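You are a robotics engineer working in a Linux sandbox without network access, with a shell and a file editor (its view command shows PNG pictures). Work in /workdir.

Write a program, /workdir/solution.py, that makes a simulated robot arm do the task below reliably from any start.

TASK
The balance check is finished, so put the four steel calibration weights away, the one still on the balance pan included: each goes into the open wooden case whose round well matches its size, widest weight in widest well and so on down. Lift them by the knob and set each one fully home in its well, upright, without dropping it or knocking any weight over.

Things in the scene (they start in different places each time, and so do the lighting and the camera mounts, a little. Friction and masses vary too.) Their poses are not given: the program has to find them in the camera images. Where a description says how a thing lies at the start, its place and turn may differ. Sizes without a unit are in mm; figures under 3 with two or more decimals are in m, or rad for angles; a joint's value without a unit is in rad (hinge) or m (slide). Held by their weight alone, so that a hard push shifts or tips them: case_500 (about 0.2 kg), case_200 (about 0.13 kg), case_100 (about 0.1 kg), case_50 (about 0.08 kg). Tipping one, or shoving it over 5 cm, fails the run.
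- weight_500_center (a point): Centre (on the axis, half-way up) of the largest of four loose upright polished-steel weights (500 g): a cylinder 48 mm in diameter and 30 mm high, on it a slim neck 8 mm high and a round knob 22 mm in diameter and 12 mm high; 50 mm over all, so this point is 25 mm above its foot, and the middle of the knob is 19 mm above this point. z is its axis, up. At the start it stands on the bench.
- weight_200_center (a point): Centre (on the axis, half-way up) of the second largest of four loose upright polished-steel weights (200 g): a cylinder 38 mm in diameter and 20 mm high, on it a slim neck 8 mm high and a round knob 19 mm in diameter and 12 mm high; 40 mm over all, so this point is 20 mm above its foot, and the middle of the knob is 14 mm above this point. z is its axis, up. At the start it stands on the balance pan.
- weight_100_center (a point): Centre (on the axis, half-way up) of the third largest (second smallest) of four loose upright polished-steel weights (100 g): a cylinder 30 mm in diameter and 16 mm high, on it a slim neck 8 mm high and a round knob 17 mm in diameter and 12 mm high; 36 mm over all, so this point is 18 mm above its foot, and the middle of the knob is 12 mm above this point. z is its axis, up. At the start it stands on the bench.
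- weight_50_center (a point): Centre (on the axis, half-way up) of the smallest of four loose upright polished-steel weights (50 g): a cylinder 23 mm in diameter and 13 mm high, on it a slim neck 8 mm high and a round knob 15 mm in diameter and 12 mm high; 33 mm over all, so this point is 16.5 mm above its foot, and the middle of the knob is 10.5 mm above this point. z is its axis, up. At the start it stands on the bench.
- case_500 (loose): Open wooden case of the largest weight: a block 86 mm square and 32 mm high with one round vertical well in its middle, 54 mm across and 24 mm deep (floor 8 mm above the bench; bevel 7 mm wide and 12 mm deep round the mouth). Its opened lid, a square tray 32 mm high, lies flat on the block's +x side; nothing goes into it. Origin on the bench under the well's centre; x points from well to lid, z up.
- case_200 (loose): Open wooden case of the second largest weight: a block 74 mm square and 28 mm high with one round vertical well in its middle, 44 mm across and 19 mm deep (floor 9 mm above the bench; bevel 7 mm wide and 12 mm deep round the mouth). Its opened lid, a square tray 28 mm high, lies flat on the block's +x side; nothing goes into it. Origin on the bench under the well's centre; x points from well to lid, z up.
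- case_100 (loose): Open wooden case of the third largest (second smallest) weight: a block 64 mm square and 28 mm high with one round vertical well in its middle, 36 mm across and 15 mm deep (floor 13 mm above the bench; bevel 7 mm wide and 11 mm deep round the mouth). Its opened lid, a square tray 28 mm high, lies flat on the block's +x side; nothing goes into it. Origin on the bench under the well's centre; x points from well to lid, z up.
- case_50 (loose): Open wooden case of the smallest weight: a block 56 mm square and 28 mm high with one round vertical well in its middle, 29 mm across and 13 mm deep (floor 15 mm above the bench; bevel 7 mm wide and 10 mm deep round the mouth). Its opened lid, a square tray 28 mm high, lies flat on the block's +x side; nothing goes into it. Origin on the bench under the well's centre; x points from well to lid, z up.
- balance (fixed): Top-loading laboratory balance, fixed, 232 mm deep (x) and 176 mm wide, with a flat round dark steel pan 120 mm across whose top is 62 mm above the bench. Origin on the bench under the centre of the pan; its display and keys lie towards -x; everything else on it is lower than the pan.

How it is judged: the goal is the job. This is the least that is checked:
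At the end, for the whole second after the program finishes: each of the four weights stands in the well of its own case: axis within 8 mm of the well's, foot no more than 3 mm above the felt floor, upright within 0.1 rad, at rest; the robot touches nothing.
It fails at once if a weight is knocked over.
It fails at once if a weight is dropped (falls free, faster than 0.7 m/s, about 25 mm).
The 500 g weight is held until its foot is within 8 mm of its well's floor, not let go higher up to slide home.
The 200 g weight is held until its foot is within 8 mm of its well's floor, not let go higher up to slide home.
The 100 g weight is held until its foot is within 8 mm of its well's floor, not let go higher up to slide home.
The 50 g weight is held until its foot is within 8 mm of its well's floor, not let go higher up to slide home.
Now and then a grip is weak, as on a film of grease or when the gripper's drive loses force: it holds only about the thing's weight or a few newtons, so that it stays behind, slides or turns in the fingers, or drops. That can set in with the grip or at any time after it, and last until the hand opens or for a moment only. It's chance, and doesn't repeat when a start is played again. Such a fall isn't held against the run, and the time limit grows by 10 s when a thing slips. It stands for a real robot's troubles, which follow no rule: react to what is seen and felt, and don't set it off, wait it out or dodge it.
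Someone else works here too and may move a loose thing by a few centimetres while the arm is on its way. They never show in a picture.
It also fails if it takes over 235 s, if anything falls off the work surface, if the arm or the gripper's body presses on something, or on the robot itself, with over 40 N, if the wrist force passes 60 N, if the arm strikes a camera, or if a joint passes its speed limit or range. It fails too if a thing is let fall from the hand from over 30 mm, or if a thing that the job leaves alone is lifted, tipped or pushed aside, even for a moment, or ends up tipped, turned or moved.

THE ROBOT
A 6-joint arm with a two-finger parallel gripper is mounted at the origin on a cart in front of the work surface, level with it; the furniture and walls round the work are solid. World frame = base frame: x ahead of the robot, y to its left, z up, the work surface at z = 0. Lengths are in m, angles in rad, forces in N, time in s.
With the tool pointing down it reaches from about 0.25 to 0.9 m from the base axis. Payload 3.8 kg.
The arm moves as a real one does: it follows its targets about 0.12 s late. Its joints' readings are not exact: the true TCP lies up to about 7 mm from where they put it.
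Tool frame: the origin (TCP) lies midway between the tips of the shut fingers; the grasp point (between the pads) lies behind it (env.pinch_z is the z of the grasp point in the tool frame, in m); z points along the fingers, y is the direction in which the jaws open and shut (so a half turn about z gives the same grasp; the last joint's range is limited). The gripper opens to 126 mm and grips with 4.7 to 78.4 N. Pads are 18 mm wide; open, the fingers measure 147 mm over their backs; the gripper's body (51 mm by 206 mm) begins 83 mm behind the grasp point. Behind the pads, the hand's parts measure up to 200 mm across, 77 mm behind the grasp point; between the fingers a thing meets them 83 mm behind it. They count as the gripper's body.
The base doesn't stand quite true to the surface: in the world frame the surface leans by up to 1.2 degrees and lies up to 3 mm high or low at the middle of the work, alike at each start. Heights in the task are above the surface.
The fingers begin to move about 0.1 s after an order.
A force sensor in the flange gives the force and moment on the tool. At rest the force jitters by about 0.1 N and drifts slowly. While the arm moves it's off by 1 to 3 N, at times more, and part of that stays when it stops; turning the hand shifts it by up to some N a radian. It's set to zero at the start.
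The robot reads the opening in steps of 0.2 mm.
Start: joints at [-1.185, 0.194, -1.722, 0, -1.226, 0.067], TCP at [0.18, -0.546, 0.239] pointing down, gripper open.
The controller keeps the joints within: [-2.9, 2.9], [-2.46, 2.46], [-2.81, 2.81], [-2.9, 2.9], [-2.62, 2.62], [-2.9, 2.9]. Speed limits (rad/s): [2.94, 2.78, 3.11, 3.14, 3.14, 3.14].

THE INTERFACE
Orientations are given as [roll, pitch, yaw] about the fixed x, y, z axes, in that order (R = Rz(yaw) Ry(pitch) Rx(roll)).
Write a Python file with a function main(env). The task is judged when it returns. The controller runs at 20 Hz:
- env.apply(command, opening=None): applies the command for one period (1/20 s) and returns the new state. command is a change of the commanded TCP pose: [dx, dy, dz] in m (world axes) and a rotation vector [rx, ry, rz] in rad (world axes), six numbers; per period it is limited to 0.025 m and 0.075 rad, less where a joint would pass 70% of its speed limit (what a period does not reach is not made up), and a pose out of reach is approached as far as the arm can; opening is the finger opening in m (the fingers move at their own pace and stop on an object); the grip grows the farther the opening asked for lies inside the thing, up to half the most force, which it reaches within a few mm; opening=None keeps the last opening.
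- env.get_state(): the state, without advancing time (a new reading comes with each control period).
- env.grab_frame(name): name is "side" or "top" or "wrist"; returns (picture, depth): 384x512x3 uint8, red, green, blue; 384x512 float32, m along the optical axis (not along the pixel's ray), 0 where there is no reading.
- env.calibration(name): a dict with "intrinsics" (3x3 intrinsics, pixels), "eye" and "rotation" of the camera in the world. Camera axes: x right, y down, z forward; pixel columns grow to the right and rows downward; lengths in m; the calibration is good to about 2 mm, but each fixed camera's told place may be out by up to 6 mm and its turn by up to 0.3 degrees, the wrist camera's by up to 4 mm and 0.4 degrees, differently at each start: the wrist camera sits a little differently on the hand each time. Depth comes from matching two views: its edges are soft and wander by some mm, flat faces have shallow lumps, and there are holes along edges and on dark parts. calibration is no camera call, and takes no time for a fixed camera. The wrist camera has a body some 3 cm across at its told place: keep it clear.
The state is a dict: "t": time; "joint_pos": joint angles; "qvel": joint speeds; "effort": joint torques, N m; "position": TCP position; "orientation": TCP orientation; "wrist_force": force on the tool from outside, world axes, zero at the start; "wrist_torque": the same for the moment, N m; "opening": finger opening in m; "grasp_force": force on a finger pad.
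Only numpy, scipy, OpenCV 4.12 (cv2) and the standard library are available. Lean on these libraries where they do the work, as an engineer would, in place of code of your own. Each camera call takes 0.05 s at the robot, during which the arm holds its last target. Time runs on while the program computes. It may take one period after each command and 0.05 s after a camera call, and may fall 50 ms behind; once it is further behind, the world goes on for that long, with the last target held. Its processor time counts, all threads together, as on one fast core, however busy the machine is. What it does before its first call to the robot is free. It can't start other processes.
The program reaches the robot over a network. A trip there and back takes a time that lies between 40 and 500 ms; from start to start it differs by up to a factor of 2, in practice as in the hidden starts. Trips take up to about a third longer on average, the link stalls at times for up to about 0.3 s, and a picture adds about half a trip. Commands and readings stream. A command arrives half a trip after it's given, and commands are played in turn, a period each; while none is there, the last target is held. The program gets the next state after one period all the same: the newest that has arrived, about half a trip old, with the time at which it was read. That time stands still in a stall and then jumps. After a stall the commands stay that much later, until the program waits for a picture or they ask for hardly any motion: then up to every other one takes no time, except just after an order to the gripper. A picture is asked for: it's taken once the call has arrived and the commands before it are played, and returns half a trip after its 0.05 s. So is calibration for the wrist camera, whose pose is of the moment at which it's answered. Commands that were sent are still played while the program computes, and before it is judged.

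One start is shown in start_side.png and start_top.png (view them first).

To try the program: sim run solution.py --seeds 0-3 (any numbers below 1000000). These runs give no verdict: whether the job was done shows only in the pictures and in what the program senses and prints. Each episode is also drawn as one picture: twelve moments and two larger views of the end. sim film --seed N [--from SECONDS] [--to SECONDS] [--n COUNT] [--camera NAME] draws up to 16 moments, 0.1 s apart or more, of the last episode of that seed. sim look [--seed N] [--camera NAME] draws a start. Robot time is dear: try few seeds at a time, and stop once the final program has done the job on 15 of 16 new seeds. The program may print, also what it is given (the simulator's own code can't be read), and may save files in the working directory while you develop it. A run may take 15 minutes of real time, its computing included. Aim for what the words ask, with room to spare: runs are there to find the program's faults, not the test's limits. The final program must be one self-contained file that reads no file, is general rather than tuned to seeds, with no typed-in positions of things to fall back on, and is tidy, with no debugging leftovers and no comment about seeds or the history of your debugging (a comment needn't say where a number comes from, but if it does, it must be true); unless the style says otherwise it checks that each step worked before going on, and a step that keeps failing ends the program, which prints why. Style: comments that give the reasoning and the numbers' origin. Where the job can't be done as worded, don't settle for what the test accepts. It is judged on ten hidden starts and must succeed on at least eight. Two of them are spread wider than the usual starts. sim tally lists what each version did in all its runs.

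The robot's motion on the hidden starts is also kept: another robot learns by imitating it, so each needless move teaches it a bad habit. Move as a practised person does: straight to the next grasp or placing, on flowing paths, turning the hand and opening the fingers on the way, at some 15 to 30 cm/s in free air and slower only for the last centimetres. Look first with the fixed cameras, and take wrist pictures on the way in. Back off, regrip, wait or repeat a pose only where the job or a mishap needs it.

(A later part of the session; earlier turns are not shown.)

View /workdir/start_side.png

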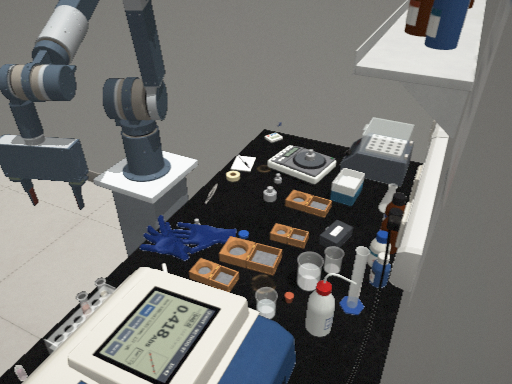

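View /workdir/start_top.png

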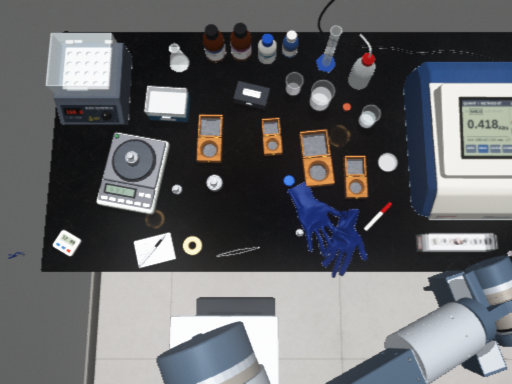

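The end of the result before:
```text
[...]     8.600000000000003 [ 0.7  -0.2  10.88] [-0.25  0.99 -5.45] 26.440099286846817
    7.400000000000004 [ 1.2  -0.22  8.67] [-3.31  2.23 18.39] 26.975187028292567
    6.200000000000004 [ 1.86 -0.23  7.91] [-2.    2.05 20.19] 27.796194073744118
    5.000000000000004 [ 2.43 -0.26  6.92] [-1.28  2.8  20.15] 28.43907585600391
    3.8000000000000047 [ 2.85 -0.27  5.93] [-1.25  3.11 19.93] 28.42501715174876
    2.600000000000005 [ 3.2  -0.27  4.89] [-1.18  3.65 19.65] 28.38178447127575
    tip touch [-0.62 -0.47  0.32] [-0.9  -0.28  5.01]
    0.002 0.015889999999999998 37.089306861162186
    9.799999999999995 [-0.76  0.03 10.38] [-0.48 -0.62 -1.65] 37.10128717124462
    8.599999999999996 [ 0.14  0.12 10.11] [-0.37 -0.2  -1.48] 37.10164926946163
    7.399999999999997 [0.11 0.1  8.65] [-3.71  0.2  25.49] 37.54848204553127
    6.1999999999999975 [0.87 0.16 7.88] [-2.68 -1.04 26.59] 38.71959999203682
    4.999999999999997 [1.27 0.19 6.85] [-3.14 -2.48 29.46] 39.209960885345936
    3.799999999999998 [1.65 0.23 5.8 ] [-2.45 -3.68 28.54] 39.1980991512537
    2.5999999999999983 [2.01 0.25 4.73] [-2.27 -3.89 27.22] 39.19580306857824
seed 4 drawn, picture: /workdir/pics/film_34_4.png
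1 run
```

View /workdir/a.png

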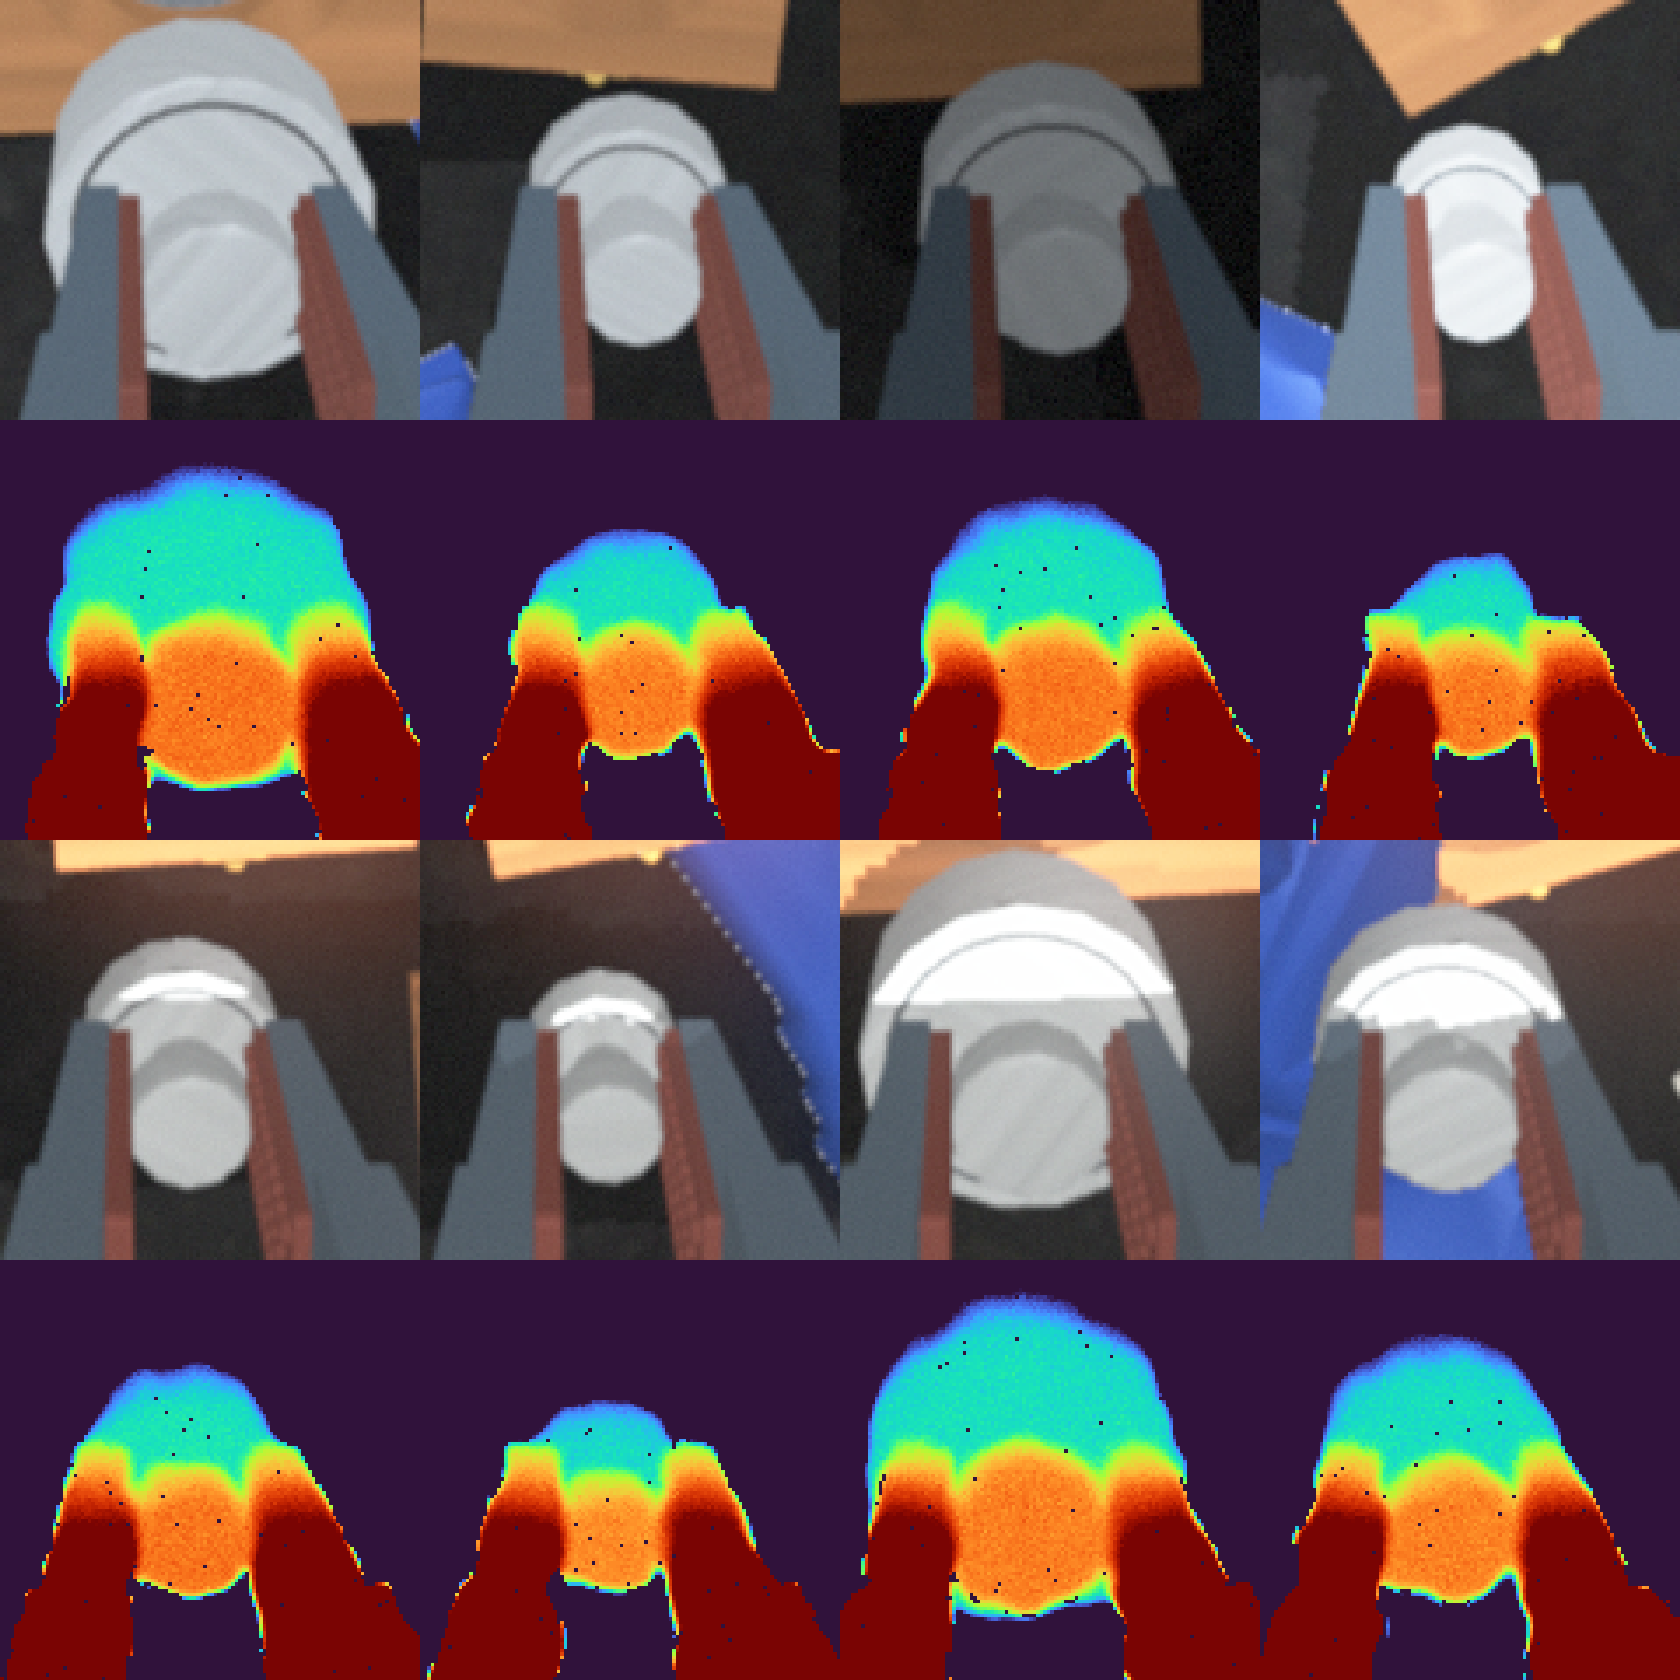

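```bash
cd /workdir; python3 - <<'E'
s=open('solution.py').read()
def rep(a,b):
    global s
    assert s.count(a)==1,(a,s.count(a));s=s.replace(a,b)
rep("""        self.wood = (hue >= 7) & (hue <= 22) & (sat > 95) & (val > 50)
""","""        self.wood = (hue >= 7) & (hue <= 22) & (sat > 95) & (val > 50)
        self.wood |= (hue >= 7) & (hue <= 32) & (sat > 80) & (val > 250)    # overexposed, it turns yellow
""")
i=s.index("def find_knobs");j=s.index("def case_edges")
s=s[:i]+'''def measure_knob(view, points, pixels):
    """The knob that crowns a patch of steel pixels, and how much longer than wide its outline is."""
    cloud = points[pixels[:, 1], pixels[:, 0]]
    pixels, cloud = (a[np.isfinite(cloud[:, 2])] for a in (pixels, cloud))
    if len(cloud) < 60:
        return None, None
    crown = cloud[cloud[:, 2] > np.percentile(cloud[:, 2], 95) - 0.005]
    top, axis = crown.mean(0), UP
    # Settle on the plane of the top face, leaving out its soft rim.
    for _ in range(4):
        off = np.linalg.norm(crown - top, axis=1)
        face = crown[off <= np.percentile(off, 55)]
        if len(face) < 20:
            return None, None
        top = face.mean(0)
        slope = np.linalg.lstsq(face[:, :2] - top[:2], face[:, 2] - top[2], rcond=None)[0]
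        axis = np.append(-slope, 1) / np.hypot(np.linalg.norm(slope), 1)
        below = (top - cloud) @ axis
        crown = cloud[(np.abs(below) < 0.002) & (np.linalg.norm(cloud - top, axis=1) < 0.02)]
    # The outline 8 mm below the face takes in that much of the knob's near wall,
    # so its middle is the axis 4 mm down.
    rays = view.rays(pixels[(below < 0.008) & (np.linalg.norm(cloud - top, axis=1) < 0.02)])
    outline = view.eye + rays * ((top - 0.004 * axis - view.eye) @ axis / (rays @ axis))[:, None]
    _, narrow, wide = np.sqrt(np.abs(np.linalg.eigvalsh(np.cov(outline.T))))
    # A disc's radius is twice its standard deviation.
    return Knob(outline.mean(0) + 0.004 * axis, 2 * narrow, axis), wide / narrow


def find_knobs(view, points):
    """Every knob in the picture: a flat steel disc that stands clear of all round it."""
    # Unknown pixels are set far too high, so that they never pass for ground, and
    # gloves too low, since a knob may barely show above one.
    z = np.where(np.isfinite(points[..., 2]) & ~view.hand, points[..., 2], 1)
    z = cv2.medianBlur(np.where(view.blue, -0.02, z).astype(np.float32), 5)
    # Opening with a window wider than any knob (some 30 mm at the usual range) leaves the ground.
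    proud = (z - cv2.morphologyEx(z, cv2.MORPH_OPEN, np.ones((55, 55), np.uint8)) > 0.009) & view.grey & (z < 1)
    measured = (measure_knob(view, points, pixels) for pixels in blobs(proud, 100))
    return [knob for knob, length in measured if knob and 0.004 < knob.radius < 0.0135 and length < 1.9]


def held_foot(view, points, state, kind):
    """The held weight's foot in the tool frame, from the strip of its knob between the pads; or None."""
    tcp, R = state["position"], euler_matrix(state["orientation"])
    x, y, z = np.moveaxis((points - tcp) @ R, -1, 0)
    strip = view.grey & (np.abs(y) < 0.6 * kind.knob_radius) & (np.abs(x) < 0.025) & (z > -0.03) & (z < 0.012)
    knob, _ = measure_knob(view, points, np.argwhere(strip)[:, ::-1])
    if knob is None:
        return None
    # The pads centre the knob and let it turn only about y.  Under 0.1 rad a lean
    # cannot be told from the lumps in the depth.
    lean = (knob.axis @ R)[0]
    lean = lean if abs(lean) > 0.1 else 0.0
    return ((knob.top - tcp) @ R) * (1, 0, 1) + knob_height(kind) * np.array([-lean, 0, np.sqrt(1 - lean ** 2)])


'''+s[j:]
rep('''def knob_height(kind):
    return kind.body + NECK + KNOB


''','')
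rep('''class Failure(Exception):''','''def knob_height(kind):
    return kind.body + NECK + KNOB


class Failure(Exception):''')
rep('''def match_cases(view, hidden, centre,''','''def match_cases(view, wood, hidden, centre,''')
rep("np.where(view.wood, 1, -1)","np.where(wood, 1, -1)")
rep("match_cases(view, view.blue, centre","match_cases(view, low_wood, view.blue, centre")
rep("    Returns the case and the number of edge points that lie within 1 mm of it.\n","    Returns None unless most of the edges in sight lie within 1 mm of the fit.\n")
s=s.replace("return case, 0","return None")
rep("    return Case(origin, yaw), int(np.sum(np.abs(fit.fun) < 1))\n","    agree = np.sum(np.abs(fit.fun) < 1)\n    return Case(origin, yaw) if agree >= max(45, 0.55 * np.sum(~hidden)) else None\n")
i=s.index('def find_case(');j=s.index("# ------------------------------------------------------------------- the arm")
s=s[:i]+'''def find_case(view, points, kind, last):
    """The case where it was last seen or, if it has been moved, within 8 cm of there; or None."""
    above = points[..., 2] - last.origin[2]
    wood = view.wood & ~(above < 0.012)         # bright wood also casts a glow on the bench
    hidden = view.blue | view.hand | (above > kind.case_height + 0.02)
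    centre = last.origin + rot_z(last.yaw) @ (kind.block / 2, 0, CASE_TOP)
    for shift, turn in ((0.02, 8), (0.08, 40)):
        yaws = last.yaw + np.radians(np.arange(-turn, turn + 1, 4))
        _, rough = match_cases(view, wood, hidden, centre, yaws, [kind], 2 * (kind.block + shift + 0.01))[kind]
        case = fit_case(view, points, kind, rough)
        if case:
            return case
    return None


'''+s[j:]
rep("FAST, RISE, NEAR, SLOW = 0.28, 0.18, 0.12, 0.04     # m/s","FAST, RISE, NEAR, SLOW = 0.27, 0.16, 0.12, 0.04     # m/s")
rep('''def hand_rotation(yaw):
    return euler_matrix([np.pi, 0.0, yaw])
''','''def pose_at(point, yaw, pitch=0.0):
    return np.array([*point, yaw, pitch])


def hand_rotation(pose):
    return euler_matrix([np.pi, pose[4], pose[3]])
''')
rep('''def pose_at(point, yaw):
    return np.append(point, yaw)


''','')
rep('"""The arm with its hand pointing down.  A pose is (x, y, z, yaw) of the TCP."""','"""The arm.  A pose is (x, y, z, yaw, pitch) of the TCP; at pitch 0 the hand points straight down."""')
rep('''np.append(self.state["position"], self.state["orientation"][2])    # as commanded
        self.velocity = np.zeros(4)
''','''pose_at(self.state["position"], self.state["orientation"][2])      # as commanded
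        self.velocity = np.zeros(5)
        self.trims = 0
''')
rep('''        self.state = self.env.apply([*move[:3], 0.0, 0.0, move[3]], self.opening)
''','''        turn = Rotation.from_matrix(hand_rotation(pose) @ hand_rotation(self.pose).T).as_rotvec()
        self.state = self.env.apply([*move[:3], *turn], self.opening)
''')
rep("abs(move[3]) / TURN_RATE","np.linalg.norm(move[3:]) / TURN_RATE")
rep('''    def look(self, settle=0.2):''','''    def trim(self):
        """Call at rest in free air: averages out the offset between commanded and read position."""
        self.trims += 1
        self.pose[:3] += (self.state["position"] - self.pose[:3]) / self.trims

    def look(self, settle=0.2):''')
i=s.index("# ------------------------------------------------------------------- the job")
s=s[:i]+'''# ------------------------------------------------------------------- the job
GRASP_DEPTH = 0.0155    # fingertips below a knob's top: about the middle of the neck, 4.5 mm above the body
SPARE = 0.020           # opening beyond the knob's width
GRIP = 0.008            # opening to ask for: well inside every knob, so the grip is full
PAD_GIVE = 0.0011       # at full grip the opening reads this much less than the knob's width (measured)
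FIRM = 20.0             # N on a pad; about half the full grip
TOUCH = 3.0             # N; the sensor's error is about 1 N on a slow descent
TRAVEL_HEIGHT = 0.072   # clears the tallest weight in its case (58 mm) by 14 mm
BODY_BACK = 0.088       # the hand's wide parts begin 77 mm behind the grasp point, 11.5 mm behind the tips
TRIES = 5


def hand_reach(obstacles, pose, margin):
    """For each obstacle point, the TCP height at which the hand's body or camera just clears it."""
    x, y, _ = ((obstacles - pose[:3]) @ rot_z(pose[3])).T
    body = (np.abs(x) < 0.026 + margin) & (np.abs(y) < 0.103 + margin)
    # The camera is told to be 83 mm ahead of the TCP and 179 mm above it, and is 3 cm across.
    camera = (x > 0) & (x < 0.10 + margin) & (np.abs(y) < 0.03 + margin)
    return obstacles[:, 2] + margin - np.where(body, BODY_BACK, np.where(camera, 0.16, np.inf))


def free_yaw(obstacles, tcp, kind, wanted, margin):
    """The yaw nearest to `wanted` at which the open fingers and the hand have room at tcp."""
    distance = np.linalg.norm(obstacles[:, :2] - tcp[:2], axis=1)
    around = obstacles[(distance > kind.radius + margin) & (distance < 0.15) & (obstacles[:, 2] > tcp[2] - 0.003)]
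    finger_back = kind.knob_radius + SPARE / 2 + 0.0105     # a finger is (147 - 126) / 2 mm thick
    bearing = np.arctan2(tcp[1], tcp[0])

    def cost(yaw):
        x, y, _ = ((around - tcp) @ rot_z(yaw)).T
        hits = (np.abs(x) < 0.009 + margin) & (np.abs(y) < finger_back + margin)
        hits |= hand_reach(around, pose_at(tcp, yaw), 2 * margin) > tcp[2]
        return 0.3 * hits.sum() + abs(yaw - wanted) + 0.1 * abs(yaw - bearing)

    # The last joint's angle is bearing - yaw; 2.4 rad keeps it inside its range.
    return min((yaw for yaw in wanted + np.radians(np.arange(-100, 101, 10)) if abs(yaw - bearing) < 2.4), key=cost)


class Job:
    """What is known of the scene, and the steps of the work."""

    def __init__(self, env):
        self.env = env
        self.top = top = self.overview()
        self.arm = Arm(env)
        self.start = self.arm.pose.copy()
        self.cases = find_cases(top)
        on_bench = [kind for kind in KINDS if kind != ON_PAN]
        self.feet = {kind: spot.foot for kind, spot in deal_spots(steel_spots(top, self.cases), on_bench).items()}
        self.feet[ON_PAN] = find_pan_weight(top)
        self.todo = list(KINDS)
        self.searched = []          # places that turned out to hold no weight
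        # What the hand must steer round: all that stands on the bench but the soft gloves.
        # The arm itself is higher than 0.3 m, or close to its TCP.
        height = cv2.medianBlur(np.nan_to_num(top.height).astype(np.float32), 3)
        arm = cv2.dilate((height > 0.3).astype(np.uint8), np.ones((9, 9))) > 0
        glove = top.view.blue & (height < 0.07)
        points = top.points[(height > 0.014) & np.isfinite(top.height) & ~arm & ~glove][::2]
        self.obstacles = points[(np.linalg.norm(points[:, :2] - self.start[:2], axis=1) > 0.12)
                                & (np.hypot(points[:, 0], points[:, 1]) < REACH[1] + 0.1)]

    def overview(self):
        told = self.env.calibration("top")
        return Overview(View(self.env.grab_frame("top"), told["intrinsics"], told["eye"],
                             euler_matrix(told["rotation"])))

    def run(self):
        mishaps = dict.fromkeys(KINDS, 0)
        while self.todo:
            kind = self.next_kind()
            try:
                knob, solid = self.approach(kind)
                if not self.is_seated(kind, knob):
                    kind = self.pick(kind, knob, solid)
                    self.place(kind)
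                self.todo.remove(kind)
                print(f"{self.arm.state['t']:.1f} s: the {kind.name} weight is in its well")
            except Mishap as mishap:
                print(f"{self.arm.state['t']:.1f} s: {kind.name} weight: {mishap}")
                mishaps[kind] += 1
                if mishaps[kind] == TRIES:
                    raise Failure(f"{TRIES} tries with the {kind.name} weight failed; the last: {mishap}")
        self.rise(0.06)

    def next_kind(self):
        """The first of the sequence with the shortest empty runs."""
        def length(kinds):
            starts = [self.arm.pose] + [self.cases[kind].origin for kind in kinds]
            return sum(np.linalg.norm(self.feet[kind][:2] - start[:2]) for kind, start in zip(kinds, starts))
        return min(itertools.permutations(self.todo), key=length)[0]

    # -- moving about
    def rise(self, height):
        self.arm.glide([(self.arm.pose + (0, 0, height, 0, 0), RISE)])

    def travel(self, goal, hang=0.0, until=lambda: False):
        """Up, over whatever lies between, and on to goal; `hang` is how far a load reaches below the tips."""
        start = self.arm.pose
        shares = np.linspace(0, 1, 13)
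        poses = start + shares[:, None] * (goal - start)
        near = self.obstacles[np.linalg.norm(self.obstacles[:, :2] - poses[6, :2], axis=1)
                              < np.linalg.norm(goal[:2] - start[:2]) / 2 + 0.14]
        # Leave straight up, far enough for the tips to clear the knob they were round.
        poses[0, 2] += 0.03 if start[2] < self.top.bench(start) + 0.1 else 0.0
        for pose in poses:
            under = near[np.linalg.norm(near[:, :2] - pose[:2], axis=1) < 0.055, 2]
            pose[2] = max(pose[2], self.top.bench(pose) + TRAVEL_HEIGHT + hang,
                          under.max(initial=0) + 0.02 + hang, hand_reach(near, pose, 0.015).max(initial=0))
        # A string pulled taut over those heights.
        taut = [0]
        while taut[-1] < len(poses) - 1:
            i = taut[-1]
            taut.append(i + 1 + np.argmax((poses[i + 1:, 2] - poses[i, 2]) / (shares[i + 1:] - shares[i])))
        return self.arm.glide([(poses[0], RISE)] + [(poses[i], FAST) for i in taut[1:]], until)

    # -- finding and taking a weight
    def recognise(self, view, points, kind, leeway):
        """The knob most like this kind's in width, height and place; or None."""
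        bare = points[(view.value < 90) & ~view.hand][::5]
        level = bare[:, 2] - self.top.bench(bare)
        level = level[np.abs(level) < 0.02]
        # The two cameras differ by some mm about the height of the bench.
        bias = np.median(level) if len(level) > 200 else 0.0

        def doubt(knob):
            lift = knob.top[2] - self.top.bench(knob.top) - bias - knob_height(kind)
            if lift > PAN_HEIGHT / 2:
                lift = abs(lift - PAN_HEIGHT)
            # After a fall a weight can stand on something; it cannot stand lower than the bench.
            by_height = min((lift / 0.0015) ** 2, 5) if lift > 0 else (lift / 0.002) ** 2
            by_width = ((knob.radius + 0.0003 - kind.knob_radius) / 0.0006) ** 2
            return by_height + by_width + (np.linalg.norm(knob.top[:2] - self.feet[kind][:2]) / leeway) ** 2

        done = [other for other in KINDS if other not in self.todo]
        knobs = [knob for knob in find_knobs(view, points) if doubt(knob) < 20
                 and not any(self.is_seated(other, knob) for other in done)]
        return min(knobs, key=doubt, default=None)

    def approach(self, kind):
        """Come in over the weight and see it from close by; returns its knob and the solid things round it."""
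        arm = self.arm
        grasp = self.feet[kind] + UP * (knob_height(kind) - GRASP_DEPTH)
        arm.opening = 2 * kind.knob_radius + SPARE
        self.travel(pose_at(grasp + UP * 0.055, free_yaw(self.obstacles, grasp, kind, 0.0, 0.01)))
        view, points = arm.look()
        arm.trim()
        knob = self.recognise(view, points, kind, 0.03)
        if knob is None:
            self.search(kind)
            raise Mishap("it was not where it was expected")
        print('   knob', kind.name, (knob.top - UP * knob_height(kind) - self.feet[kind]) * 1e3, round(knob.radius * 1e3, 1), knob.axis, 'track', (arm.state['position'] - arm.pose[:3]) * 1e3)  # DBG
        self.feet[kind] = knob.top - UP * knob_height(kind)
        case = self.cases[kind]
        if case_covers(kind, case, knob.top, 0.01):       # it fell on its own case, and may have shifted it
            self.cases[kind] = find_case(view, points, kind, case) or case
        return knob, points[::2, ::2][(~view.hand & ~view.blue & np.isfinite(points[..., 2]))[::2, ::2]]

    def search(self, kind):
        """Find a missing weight: from higher up, or else with the top camera and the arm out of its way."""
        self.travel(self.arm.pose + (0, 0, 0.09, 0, 0))
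        knob = self.recognise(*self.arm.look(), kind, 0.08)
        if knob:
            self.feet[kind] = knob.top - UP * knob_height(kind)
            return
        self.searched.append(self.feet[kind])
        self.travel(self.start)
        self.arm.hold(0.2)
        taken = self.searched + [self.feet[other] for other in self.todo if other != kind]
        spots = [spot for spot in steel_spots(self.overview(), self.cases) if spot.doubt[kind] < 30
                 and all(np.linalg.norm(spot.foot[:2] - place[:2]) > 0.025 for place in taken)]
        if not spots:
            raise Failure(f"the {kind.name} weight is nowhere to be seen standing")
        self.feet[kind] = min(spots, key=lambda spot: spot.doubt[kind]).foot

    def is_seated(self, kind, knob):
        """A well leaves its weight 3 mm of play; the cameras add 1 or 2 mm."""
        off = knob.top - self.cases[kind].origin - UP * (kind.floor + knob_height(kind))
        return np.hypot(*off[:2]) < 0.0055 and abs(off[2]) < 0.002 and knob.axis[2] > np.cos(0.15)

    def pick(self, kind, knob, solid):
        """Grip the knob; returns the kind of weight that its width shows it to be."""
        arm = self.arm
        lean = np.arccos(knob.axis[2])
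        if lean < 0.15:
            axis, pitch = UP, 0.0
            yaw = free_yaw(solid, knob.top - GRASP_DEPTH * UP, kind, arm.pose[3], 0.005)
        else:
            # After a fall it may lean on something: come in along its axis.
            axis = knob.axis
            yaw = (np.arctan2(axis[1], axis[0]) + np.pi / 2) % np.pi - np.pi / 2
            pitch = np.arcsin(axis @ rot_z(yaw)[:, 0])
        grasp = knob.top - GRASP_DEPTH * axis
        above = pose_at(grasp + 0.03 * axis, yaw, pitch)
        if np.linalg.norm(above[:2] - arm.pose[:2]) > 0.025:        # it has moved: cross over before going down
            above[2] = max(above[2], arm.pose[2] - 0.01)

        def bumped():
            return np.linalg.norm(arm.force) > BUMP

        if arm.glide([(above, NEAR), (pose_at(grasp + 0.008 * axis, yaw, pitch), NEAR),
                      (pose_at(grasp, yaw, pitch), SLOW)], bumped, blend=0.3):
            raise Mishap("the fingers met something on the way down")

        for _ in range(2):
            arm.opening = GRIP
            firm = arm.hold(arm.delay + 0.8, lambda: arm.state["grasp_force"] > FIRM)
            width = arm.state["opening"] + PAD_GIVE
            held = min(self.todo, key=lambda other: abs(width - 2 * other.knob_radius))
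            print('   grasp', arm.state['t'], arm.state["opening"], arm.state["grasp_force"], (arm.state['position'] - grasp) * 1e3, arm.force, yaw, pitch)  # DBG
            if firm and abs(width - 2 * held.knob_radius) < 0.0009 and not bumped():
                self.feet[held], self.feet[kind] = self.feet[kind], self.feet[held]
                return held
            # A weak grip is worth closing again on the spot; a wrong width needs a new look.
            arm.opening = 2 * kind.knob_radius + SPARE
            arm.hold(0.4)
            if firm or width < 2 * kind.knob_radius - 0.003:
                break
        raise Mishap("the fingers did not close firmly on its knob")

    # -- setting it into its well
    def slipped_out(self, kind):
        """Whether the fingers have shut on nothing; notes where the weight was last held."""
        state = self.arm.state
        if state["opening"] < 2 * kind.knob_radius - 0.0035:
            return True
        self.feet[kind] = state["position"].copy()
        self.feet[kind][2] = self.top.bench(state["position"]) + KINDS[0].case_height
        return False

    def place(self, kind):
        """Carry the held weight to its case, set it down on the felt and let go."""
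        arm = self.arm
        foot = np.array([0.0, 0.0, knob_height(kind) - GRASP_DEPTH])
        for attempt in range(3):
            case = self.cases[kind]
            yaw = free_yaw(self.obstacles, case.origin + UP * (kind.floor + foot[2]), kind, 0.0, 0.01)
            # Stop 25 mm short of the well, where the held weight does not hide it.
            hover = case.origin + rot_z(yaw) @ (-0.025, 0, TRAVEL_HEIGHT + foot[2] + 0.03 * attempt)
            if self.travel(pose_at(hover, yaw), foot[2], lambda: self.slipped_out(kind)):
                raise Mishap("it slipped out of the fingers on the way")
            view, points = arm.look()
            arm.trim()
            if self.slipped_out(kind):
                raise Mishap("it slipped out of the fingers over its case")
            seen = held_foot(view, points, arm.state, kind)
            print('   foot', None if seen is None else (seen - foot) * 1e3, arm.state['grasp_force'])  # DBG
            foot = foot if seen is None else seen
            case = find_case(view, points, kind, case)
            if case is None:
                trouble = "the wrist camera does not show its case"
                continue
            print('   case', (case.origin - self.cases[kind].origin) * 1e3, round(case.yaw - self.cases[kind].yaw, 2), round(yaw, 2), 'track', (arm.state['position'] - arm.pose[:3]) * 1e3)  # DBG
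            self.cases[kind] = case
            if self.lower(kind, foot):
                return self.release(kind)
            trouble = "it does not go down to the floor of its well"
            print(f"{arm.state['t']:.1f} s: {kind.name} weight: {trouble}")
        raise Failure(f"{kind.name} weight: {trouble}")

    def lower(self, kind, foot):
        """Bring the foot down the middle of the well until it is felt to land; True if that is on the floor."""
        arm = self.arm
        floor = self.cases[kind].origin + UP * kind.floor
        home = floor - hand_rotation(arm.pose) @ foot
        depth = kind.case_height - kind.floor

        def at(height):
            return pose_at(home + UP * height, arm.pose[3])

        def stop():
            return self.slipped_out(kind) or arm.force[2] > TOUCH

        # Heights are good to about 1 mm, so aiming 1.2 mm low lands with a few newtons.
        # If that is not felt, creep on so slowly that the late readings cost only 1.5 mm.
        landed = (arm.glide([(at(depth + 0.018), NEAR), (at(depth + 0.003), NEAR), (at(0.003), SLOW),
                             (at(-0.0012), SLOW / 2)], stop, blend=0.3)
                  or arm.hold(arm.delay, stop)
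                  or arm.glide([(at(-0.006), 0.0015 / arm.delay)], stop, blend=PERIOD))
        if self.slipped_out(kind):
            raise Mishap("it slipped out of the fingers over its well")
        gap = arm.state["position"][2] - home[2]
        print('   touch', landed, arm.state['t'], (arm.state['position'] - home) * 1e3, (arm.pose[:3] - home) * 1e3, arm.force)  # DBG
        if landed and gap < 0.0025:
            return True
        # Early or unfelt: it may have slid in a weak grip.  Ease off and see where its foot really is.
        arm.glide([(at(max(gap - 0.001, arm.pose[2] - home[2])), SLOW)], blend=0.15)
        view, points = arm.look()
        if self.slipped_out(kind):
            raise Mishap("it slipped out of the fingers over its well")
        foot = held_foot(view, points, arm.state, kind)
        if foot is None:
            return False
        off = arm.state["position"] + hand_rotation(arm.pose) @ foot - floor
        print('   off', off * 1e3)  # DBG
        return off[2] < 0.003 and np.hypot(*off[:2]) < 0.005

    def release(self, kind):
        """Open the fingers, and see while they open that the weight stands right."""
        arm = self.arm
        arm.opening = 2 * kind.knob_radius + SPARE
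        view, points = arm.look(0.25)
        self.feet[kind] = self.cases[kind].origin + UP * kind.floor
        print('   seated', [((k.top - self.feet[kind] - UP * knob_height(kind)) * 1e3, round(k.radius * 1e3, 1), k.axis) for k in find_knobs(view, points)])  # DBG
        if not any(self.is_seated(kind, knob) for knob in find_knobs(view, points)):
            raise Mishap("it is not seen to stand right in its well")


def main(env):
    try:
        Job(env).run()
    except Failure as failure:
        print(f"Stopped: {failure}")
'''
open('solution.py','w').write(s)
E
cat > t4.py <<'E'
from t3 import *
np.set_printoptions(precision=2,suppress=True,linewidth=200)
for f in sorted(glob.glob('data/r_*'))[:2]:
  V=pickle.load(open(f,'rb'))['views']
  for i,v in enumerate(V):
    w,P=load(v)
    if i%3==1:
        k=min(KINDS,key=lambda k:abs(2*k.knob_radius-.0011-v['s']['opening']));print('foot',(held_foot(w,P,v['s'],k)-[0,0,knob_height(k)-GRASP_DEPTH])*1e3)
    else:print([(k.top*1e3,round(k.radius*1e3,1),k.axis) for k in find_knobs(w,P)])
E
python3 t4.py; sed -i "s/np.set_printoptions(precision=2, suppress=True, linewidth=200)/np.set_printoptions(precision=2, suppress=True, linewidth=200, legacy='1.25')/" rec.txt; sh dev.sh 2-5
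```

```text
[(array([566.38, -27.31,  39.04]), np.float64(7.9), array([-0.01, -0.01,  1.  ])), (array([525.25,  58.47,  36.  ]), np.float64(7.1), array([ 0.02, -0.01,  1.  ])), (array([493.67, -30.59,  52.89]), np.float64(10.7), array([ 0.02, -0.02,  1.  ])), (array([417.48,  98.09,  21.12]), np.float64(12.0), array([ 0.05, -0.01,  1.  ]))]
foot [-1.55  0.    1.  ]
[(array([565.64, -28.87,  39.46]), np.float64(7.7), array([ 0.04, -0.04,  1.  ])), (array([ 544.93, -162.66,   61.42]), np.float64(10.5), array([-0.01, -0.01,  1.  ]))]
[(array([565.7 , -27.86,  38.97]), np.float64(8.2), array([ 0.02, -0.04,  1.  ])), (array([ 547.47, -144.84,   60.45]), np.float64(8.1), array([0.07, 0.08, 0.99])), (array([524.73,  58.5 ,  35.9 ]), np.float64(6.9), array([ 0.06, -0.05,  1.  ]))]
foot [0.15 0.   1.41]
[(array([ 663.27, -282.28,   52.74]), np.float64(8.1), array([0.02, 0.01, 1.  ]))]
[(array([692.69, 332.77,  51.52]), np.float64(5.9), array([0.54, 0.02, 0.84])), (array([605.28, 266.81, 104.07]), np.float64(9.4), array([-0.  , -0.04,  1.  ]))]
foot [-0.42  0.    1.13]
[(array([712.9 ,  53.11,  51.2 ]), np.float64(9.1), array([ 0.03, -0.  ,  1.  ]))]
[(array([524.29,  59.32,  35.6 ]), np.float64(6.8), array([ 0.  , -0.03,  1.  ]))]
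foot [-0.23  0.    1.23]
[(array([ 453.97, -472.34,   53.5 ]), np.float64(7.2), array([ 0.06, -0.01,  1.  ]))]
[(array([524.86, -17.66,  25.79]), np.float64(4.5), array([-0.17, -0.8 ,  0.57])), (array([488.64, -70.27,  36.56]), np.float64(6.9), array([ 0.03, -0.  ,  1.  ])), (array([ 462.73, -144.34,   39.59]), np.float64(8.0), array([-0.01,  0.03,  1.  ]))]
foot [-0.48  0.    0.96]
[(array([ 646.15, -324.34,   53.47]), np.float64(8.2), array([0.05, 0.  , 1.  ]))]
[(array([529.63,   9.11,  53.92]), np.float64(10.3), array([0.  , 0.01, 1.  ])), (array([489.1 , -68.52,  36.88]), np.float64(6.9), array([-0.02,  0.01,  1.  ]))]
foot [-1.12  0.    2.29]
[(array([ 546.12, -197.59,   52.03]), np.float64(7.1), array([0.05, 0.01, 1.  ]))]
[(array([530.02,  10.73,  53.3 ]), np.float64(10.8), array([0.02, 0.  , 1.  ])), (array([480.78, 192.91,  36.76]), np.float64(8.1), array([0.09, 0.93, 0.35]))]
foot [-0.33  0.    1.54]
[(array([619.91, -67.57,  61.33]), np.float64(10.8), array([ 0.01, -0.01,  1.  ]))]
[(array([599.33, 324.85, 104.7 ]), np.float64(9.4), array([ 0.01, -0.04,  1.  ]))]
foot [-0.59  0.    1.68]
[(array([ 471.16, -415.  ,   54.65]), np.float64(9.0), array([0.03, 0.02, 1.  ]))]
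seed 2: ran (51.94 s, 0.06 s of it while the program computed)
  peaks (forces smoothed over 0.04 s; joint_speed as a share of its limit): {'wrist_N': 31.03, 'joint_speed': 0.46}; upsets: ['weight_500 was moved 19 mm at 4.1 s']
  printed:
       knob 500 g [ 17.11 -10.31   1.76] 10.6 [-0.03  0.01  1.  ] track [0. 0. 0.]
       grasp 6.9667 0.021110999999999998 39.42655739374459 [ 0.95 -0.09  0.38] [ 1.33 -0.34  0.92] 0.0 0.0
       foot [-1.5   0.    0.16] 39.20004576444626
       case [ 3.39 -1.49  1.85] 0.01 0.0 track [-0.   -0.17 -0.  ]
       touch True 11.275 [0.18 0.13 0.29] [ 0.   0.  -1.2] [-1.27  2.34  9.89]
       seated [(array([ 0.36,  0.59, -0.26]), 10.5, array([0.01, 0.03, 1.  ]))]
    12.3 s: the 500 g weight is in its well
       knob 100 g [ 0.77 -1.36  2.15] 8.6 [-0.03  0.01  1.  ] track [0.68 0.33 0.5 ]
       grasp 16.0333 0.016117 39.515328872948885 [ 0.01 -0.3  -0.18] [ 0.41  1.05 -0.03] 0.0 0.0
       foot [ 0.32  0.   -0.14] 11.378764361143112
       case [0.36 1.58 1.43] 0.0 0.0 track [-0.38 -0.14 -0.29]
       touch True 23.0417 [-0.1  -0.05 -4.38] [ 0.    0.   -5.37] [-0.37 -0.76  3.94]
       seated [(array([0.41, 0.33, 0.28]), 8.1, array([0.04, 0.02, 1.  ]))]
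    24.1 s: the 100 g weight is in its well
       knob 50 g [2.67 3.99 2.09] 7.1 [0.01 0.03 1.  ] track [1.29 0.17 1.16]
       grasp 28.1 0.014074 39.464169004932046 [-0.12  0.17 -0.38] [-0.31  0.48  1.1 ] 0.0 0.0
       foot [ 0.04  0.   -0.14] 39.200160428881645
       case [0.16 0.26 1.25] 0.01 0.0 track [-0.88  0.22 -0.71]
       touch True 32.2 [ 0.59 -0.49  0.53] [-0.   0.  -1.2] [-2.66  1.62 27.53]
       seated [(array([70.67, 98.44,  0.74]), 8.2, array([ 0.02, -0.01,  1.  ])), (array([-0.27,  0.05,  0.04]), 7.0, array([0.05, 0.02, 1.  ]))]
    33.3 s: the 50 g weight is in its well
       knob 200 g [-2.16  2.74  1.8 ] 9.3 [0.02 0.02 1.  ] track [-0.61 -0.04 -0.55]
       grasp 37.6583 0.017932999999999998 39.418577905744314 [ 0.22 -0.07 -0.1 ] [ 1.14 -0.4  -1.04] 0.0 0.0
    38.9 s: 200 g weight: it slipped out of the fingers on the way
       knob 200 g [ 2.25  1.36 31.07] 9.1 [-0.   -0.02  1.  ] track [ 0.16 -0.66 -0.16]
       grasp 42.5167 0.017932999999999998 39.42477364093065 [0.22 0.77 0.01] [ 1.14 -0.83  0.22] -0.8726646259971649 0.0
       foot [ 1.63  0.   -0.94] 39.20000787824392
       case [-0.16 -4.07  0.66] 0.0 0.0 track [-0.14  0.55 -0.28]
       touch True 48.275 [ 0.2  -0.06  1.79] [ 0.   0.  -1.2] [-0.31  1.71  8.84]
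       seated [(array([0.61, 0.06, 1.16]), 9.2, array([ 0.03, -0.01,  1.  ]))]
    49.3 s: the 200 g weight is in its well
    data/r_226643919.pkl
seed 3: ran (40.85 s, 0.06 s of it while the program computed)
  peaks (forces smoothed over 0.04 s; joint_speed as a share of its limit): {'wrist_N': 23.66, 'joint_speed': 0.47}; upsets: ['weight_500 was moved 25 mm at 3.3 s']
  printed:
       knob 100 g [6.33 4.2  0.21] 7.8 [ 0.05 -0.01  1.  ] track [0. 0. 0.]
       grasp 5.4083 0.015889999999999998 39.20086819678545 [ 2.22 -0.74  0.97] [ 0.51 -0.12 -0.59] 0.0 0.0
       foot [-2.25  0.    0.3 ] 39.199899919331074
       case [3.31 4.5  0.32] -0.0 0.0 track [ 0.52 -0.23  0.58]
       touch True 8.8167 [ 1.73 -0.16  0.61] [ 0.   0.  -1.2] [-0.38  2.33 10.26]
       seated [(array([ 1.93, -0.09,  0.21]), 7.8, array([0.01, 0.01, 1.  ]))]
    9.5 s: the 100 g weight is in its well
       knob 50 g [7.73 6.95 1.25] 6.7 [0.07 0.04 1.  ] track [ 1.87 -0.61  1.07]
       grasp 13.0083 0.013847 39.20483082532883 [ 0.59  0.19 -0.25] [-0.15 -0.05 -0.01] 0.0 0.0
       foot [-1.12  0.   -0.27] 39.19986113905907
       case [5.52 4.76 0.87] -0.0 0.52 track [0.08 0.24 0.09]
       touch True 16.6333 [ 1.08 -0.07  0.27] [ 0.   0.  -1.2] [-2.08  1.25 24.78]
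       seated [(array([ 0.09, -0.2 , -0.28]), 7.0, array([0.02, 0.03, 1.  ]))]
    17.4 s: the 50 g weight is in its well
    21.0 s: 500 g weight: it was not where it was expected
       knob 500 g [-3.34 -0.5  -3.76] 10.4 [-0.02 -0.03  1.  ] track [0.58 0.32 0.56]
       grasp 24.1167 0.020884 39.201311096549034 [ 0.36 -0.15 -0.59] [ 0.41  0.57 -1.82] -0.8726646259971647 0.0
       foot [ 1.28  0.   -3.09] 39.2002147436142
       case [6.35 8.36 1.37] -0.0 0.0 track [-0.34  0.47 -0.35]
       touch True 28.0917 [ 0.35 -0.27  0.17] [ 0.   0.  -1.2] [-2.69 -0.17 26.32]
       seated [(array([ 0.32, -0.17, -0.08]), 10.8, array([ 0., -0.,  1.]))]
    28.8 s: the 500 g weight is in its well
       knob 200 g [1.03 5.02 2.89] 8.9 [-0.01  0.03  1.  ] track [-0.69  0.14 -0.76]
       grasp 32.4833 0.017932999999999998 39.20063205063343 [ 0.37 -0.22 -0.29] [-0.16 -0.04 -0.56] 0.0 0.0
       foot [ 0.2   0.   -0.73] 39.19993210583925
       case [8.48 2.13 0.22] 0.01 0.0 track [-0.26 -0.13 -0.08]
       touch True 37.7417 [ 0.5  -0.25  0.32] [ 0.   0.  -1.2] [ 1.32 -1.29  8.39]
       seated [(array([109.28, -92.98, -29.14]), 4.1, array([-0.52,  0.49,  0.7 ])), (array([ 0.74, -0.27, -0.19]), 9.4, array([0.01, 0.01, 1.  ]))]
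    38.5 s: the 200 g weight is in its well
    data/r_226629440.pkl
seed 4: ran (40.28 s, 0.07 s of it while the program computed)
  peaks (forces smoothed over 0.04 s; joint_speed as a share of its limit): {'wrist_N': 24.83, 'joint_speed': 0.23}
  printed:
       knob 100 g [10.57  1.7   7.5 ] 8.2 [-0.01  0.    1.  ] track [0. 0. 0.]
       grasp 6.2417 0.015889999999999998 39.20061685144901 [0.92 0.26 0.13] [ 0.35  0.46 -1.32] 0.0 0.0
       foot [-1.33  0.   -0.09] 39.200089797377586
       case [10.61 -2.17  8.46] 0.0 0.0 track [ 0.18  0.55 -0.02]
       touch True 10.5833 [ 0.32 -0.46  0.23] [ 0.   0.  -1.2] [-1.11  1.6  16.82]
       seated [(array([0.16, 0.01, 0.09]), 8.3, array([0.01, 0.04, 1.  ]))]
    11.4 s: the 100 g weight is in its well
       knob 500 g [9.67 1.04 8.47] 10.6 [ 0.01 -0.01  1.  ] track [0.26 0.38 0.51]
       grasp 15.1083 0.020884 39.20020133256912 [ 0.68 -0.83  0.01] [ 0.67 -1.03  0.12] 0.0 0.0
       foot [-1.38  0.    0.18] 39.19986002147198
       case [10.9  -1.24  7.86] 0.02 0.0 track [-0.28 -0.61 -0.26]
       touch True 18.75 [ 0.11 -0.23  1.01] [ 0.   0.  -1.2] [-0.62  1.94  6.94]
       seated [(array([ 0.62, -0.06,  0.29]), 10.7, array([-0.,  0.,  1.]))]
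    19.5 s: the 500 g weight is in its well
       knob 50 g [11.86 -0.2   7.88] 6.9 [ 0.03 -0.03  1.  ] track [ 0.64 -0.2   0.32]
       grasp 22.975 0.013847 39.20117564499378 [ 0.64 -0.27 -0.04] [ 0.74 -0.4   0.61] 0.0 0.0
       foot [-1.75  0.    0.22] 39.19979877769947
       case [11.75  3.77  8.66] 0.02 0.0 track [-0.48 -0.2  -0.09]
       touch True 26.7583 [ 0.49 -0.15  0.08] [ 0.   0.  -1.2] [-2.29  1.13 21.94]
       seated [(array([ 0.24,  0.31, -0.01]), 7.2, array([0.02, 0.03, 1.  ]))]
    27.6 s: the 50 g weight is in its well
       knob 200 g [0.88 1.41 9.28] 9.3 [0.02 0.01 1.  ] track [-0.53  0.37 -0.33]
       grasp 31.3333 0.017932999999999998 39.20024111866951 [ 0.26 -0.11 -0.19] [0.27 0.65 0.58] 0.0 0.0
       foot [ 0.49  0.   -0.45] 39.20025262981653
       case [11.84 -4.5   8.3 ] 0.0 -0.17 track [-0.39 -0.49 -0.01]
       touch True 37.0667 [ 0.72 -0.11  0.34] [ 0.   0.  -1.2] [-0.81  2.34 22.18]
       seated [(array([ 0.33,  0.35, -0.04]), 9.3, array([-0.02,  0.01,  1.  ]))]
    37.9 s: the 200 g weight is in its well
    data/r_226628758.pkl
seed 5: ran (42.2 s, 0.07 s of it while the program computed)
  peaks (forces smoothed over 0.04 s; joint_speed as a share of its limit): {'wrist_N': 27.95, 'joint_speed': 0.22}
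  printed:
       knob 50 g [10.08  0.02  9.4 ] 6.9 [ 0.   -0.01  1.  ] track [0. 0. 0.]
       grasp 6.55 0.014074 39.451783960685134 [ 0.63 -0.51  0.03] [ 0.8   0.25 -0.24] 0.0 0.0
       foot [-1.18  0.   -0.06] 39.19988952577114
       case [4.37 2.96 8.54] 0.0 0.0 track [-0.06  0.32 -0.23]
       touch True 10.5917 [ 0.62 -1.05  0.87] [ 0.   0.  -1.2] [-2.27 -0.1  25.78]
       seated [(array([-0.13, -1.16,  0.39]), 7.1, array([0.03, 0.02, 1.  ]))]
    11.6 s: the 50 g weight is in its well
       knob 200 g [ 5.88  5.59 10.76] 9.3 [ 0.01 -0.04  1.  ] track [-0.28  0.11 -0.08]
       grasp 15.925 0.017932999999999998 39.419393576681614 [ 1.05 -1.27  0.29] [-0.58  1.37 -1.8 ] 0.0 0.0
       foot [-1.45  0.    0.58] 39.200075939297676
       case [6.25 4.15 9.22] 0.01 0.0 track [ 0.67 -0.47  1.3 ]
       touch True 20.225 [ 0.09 -0.21  0.52] [-0.  -0.  -1.2] [-1.27  1.93  9.51]
       seated [(array([ 20.89, -94.53,  -0.71]), 5.8, array([0.07, 0.13, 0.99])), (array([ 0.16, -0.47,  0.06]), 9.1, array([0.02, 0.02, 1.  ]))]
    21.2 s: the 200 g weight is in its well
       knob 100 g [7.4  3.59 9.62] 8.2 [ 0.01 -0.03  1.  ] track [ 0.37 -0.52  0.04]
       grasp 24.6417 0.016117 39.517634846270084 [ 1.29 -0.2   0.18] [-0.44  0.45 -0.08] 0.0 0.0
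       foot [-1.81  0.    0.39] 39.19993959367275
       case [5.86 0.8  8.98] 0.0 0.0 track [-0.14  0.2  -0.52]
       touch True 28.6833 [ 0.34 -0.51  0.27] [ 0.   0.  -1.2] [-2.56  1.76 22.36]
       seated [(array([74.72, 90.65, -1.4 ]), 7.2, array([ 0.  , -0.03,  1.  ])), (array([-0.37, -0.53, -0.11]), 8.1, array([0.02, 0.01, 1.  ]))]
    29.7 s: the 100 g weight is in its well
       knob 500 g [4.4  2.27 9.77] 10.7 [ 0.03 -0.    1.  ] track [0.29 0.06 0.26]
       grasp 33.5083 0.021110999999999998 39.43444035016 [ 0.15 -1.03 -0.32] [ 1.99 -3.25 -4.52] 0.17453292519943295 0.0
       foot [-0.72  0.    8.24] 39.19898450374603
       case [ 7.49 -3.94  9.26] 0.01 0.0 track [-0.16 -0.07 -0.3 ]
       touch True 38.65 [-0.15 -0.62  0.17] [-0.   0.  -1.2] [-2.2   1.57 18.38]
       seated [(array([-0.24, -0.85, -0.56]), 10.6, array([-0.  , -0.01,  1.  ]))]
    39.6 s: the 500 g weight is in its well
    data/r_226630950.pkl
seed 2 drawn, picture: /workdir/pics/film_38_2.png
seed 3 drawn, picture: /workdir/pics/film_38_3.png
seed 4 drawn, picture: /workdir/pics/film_38_4.png
seed 5 drawn, picture: /workdir/pics/film_38_5.png
4 run
```

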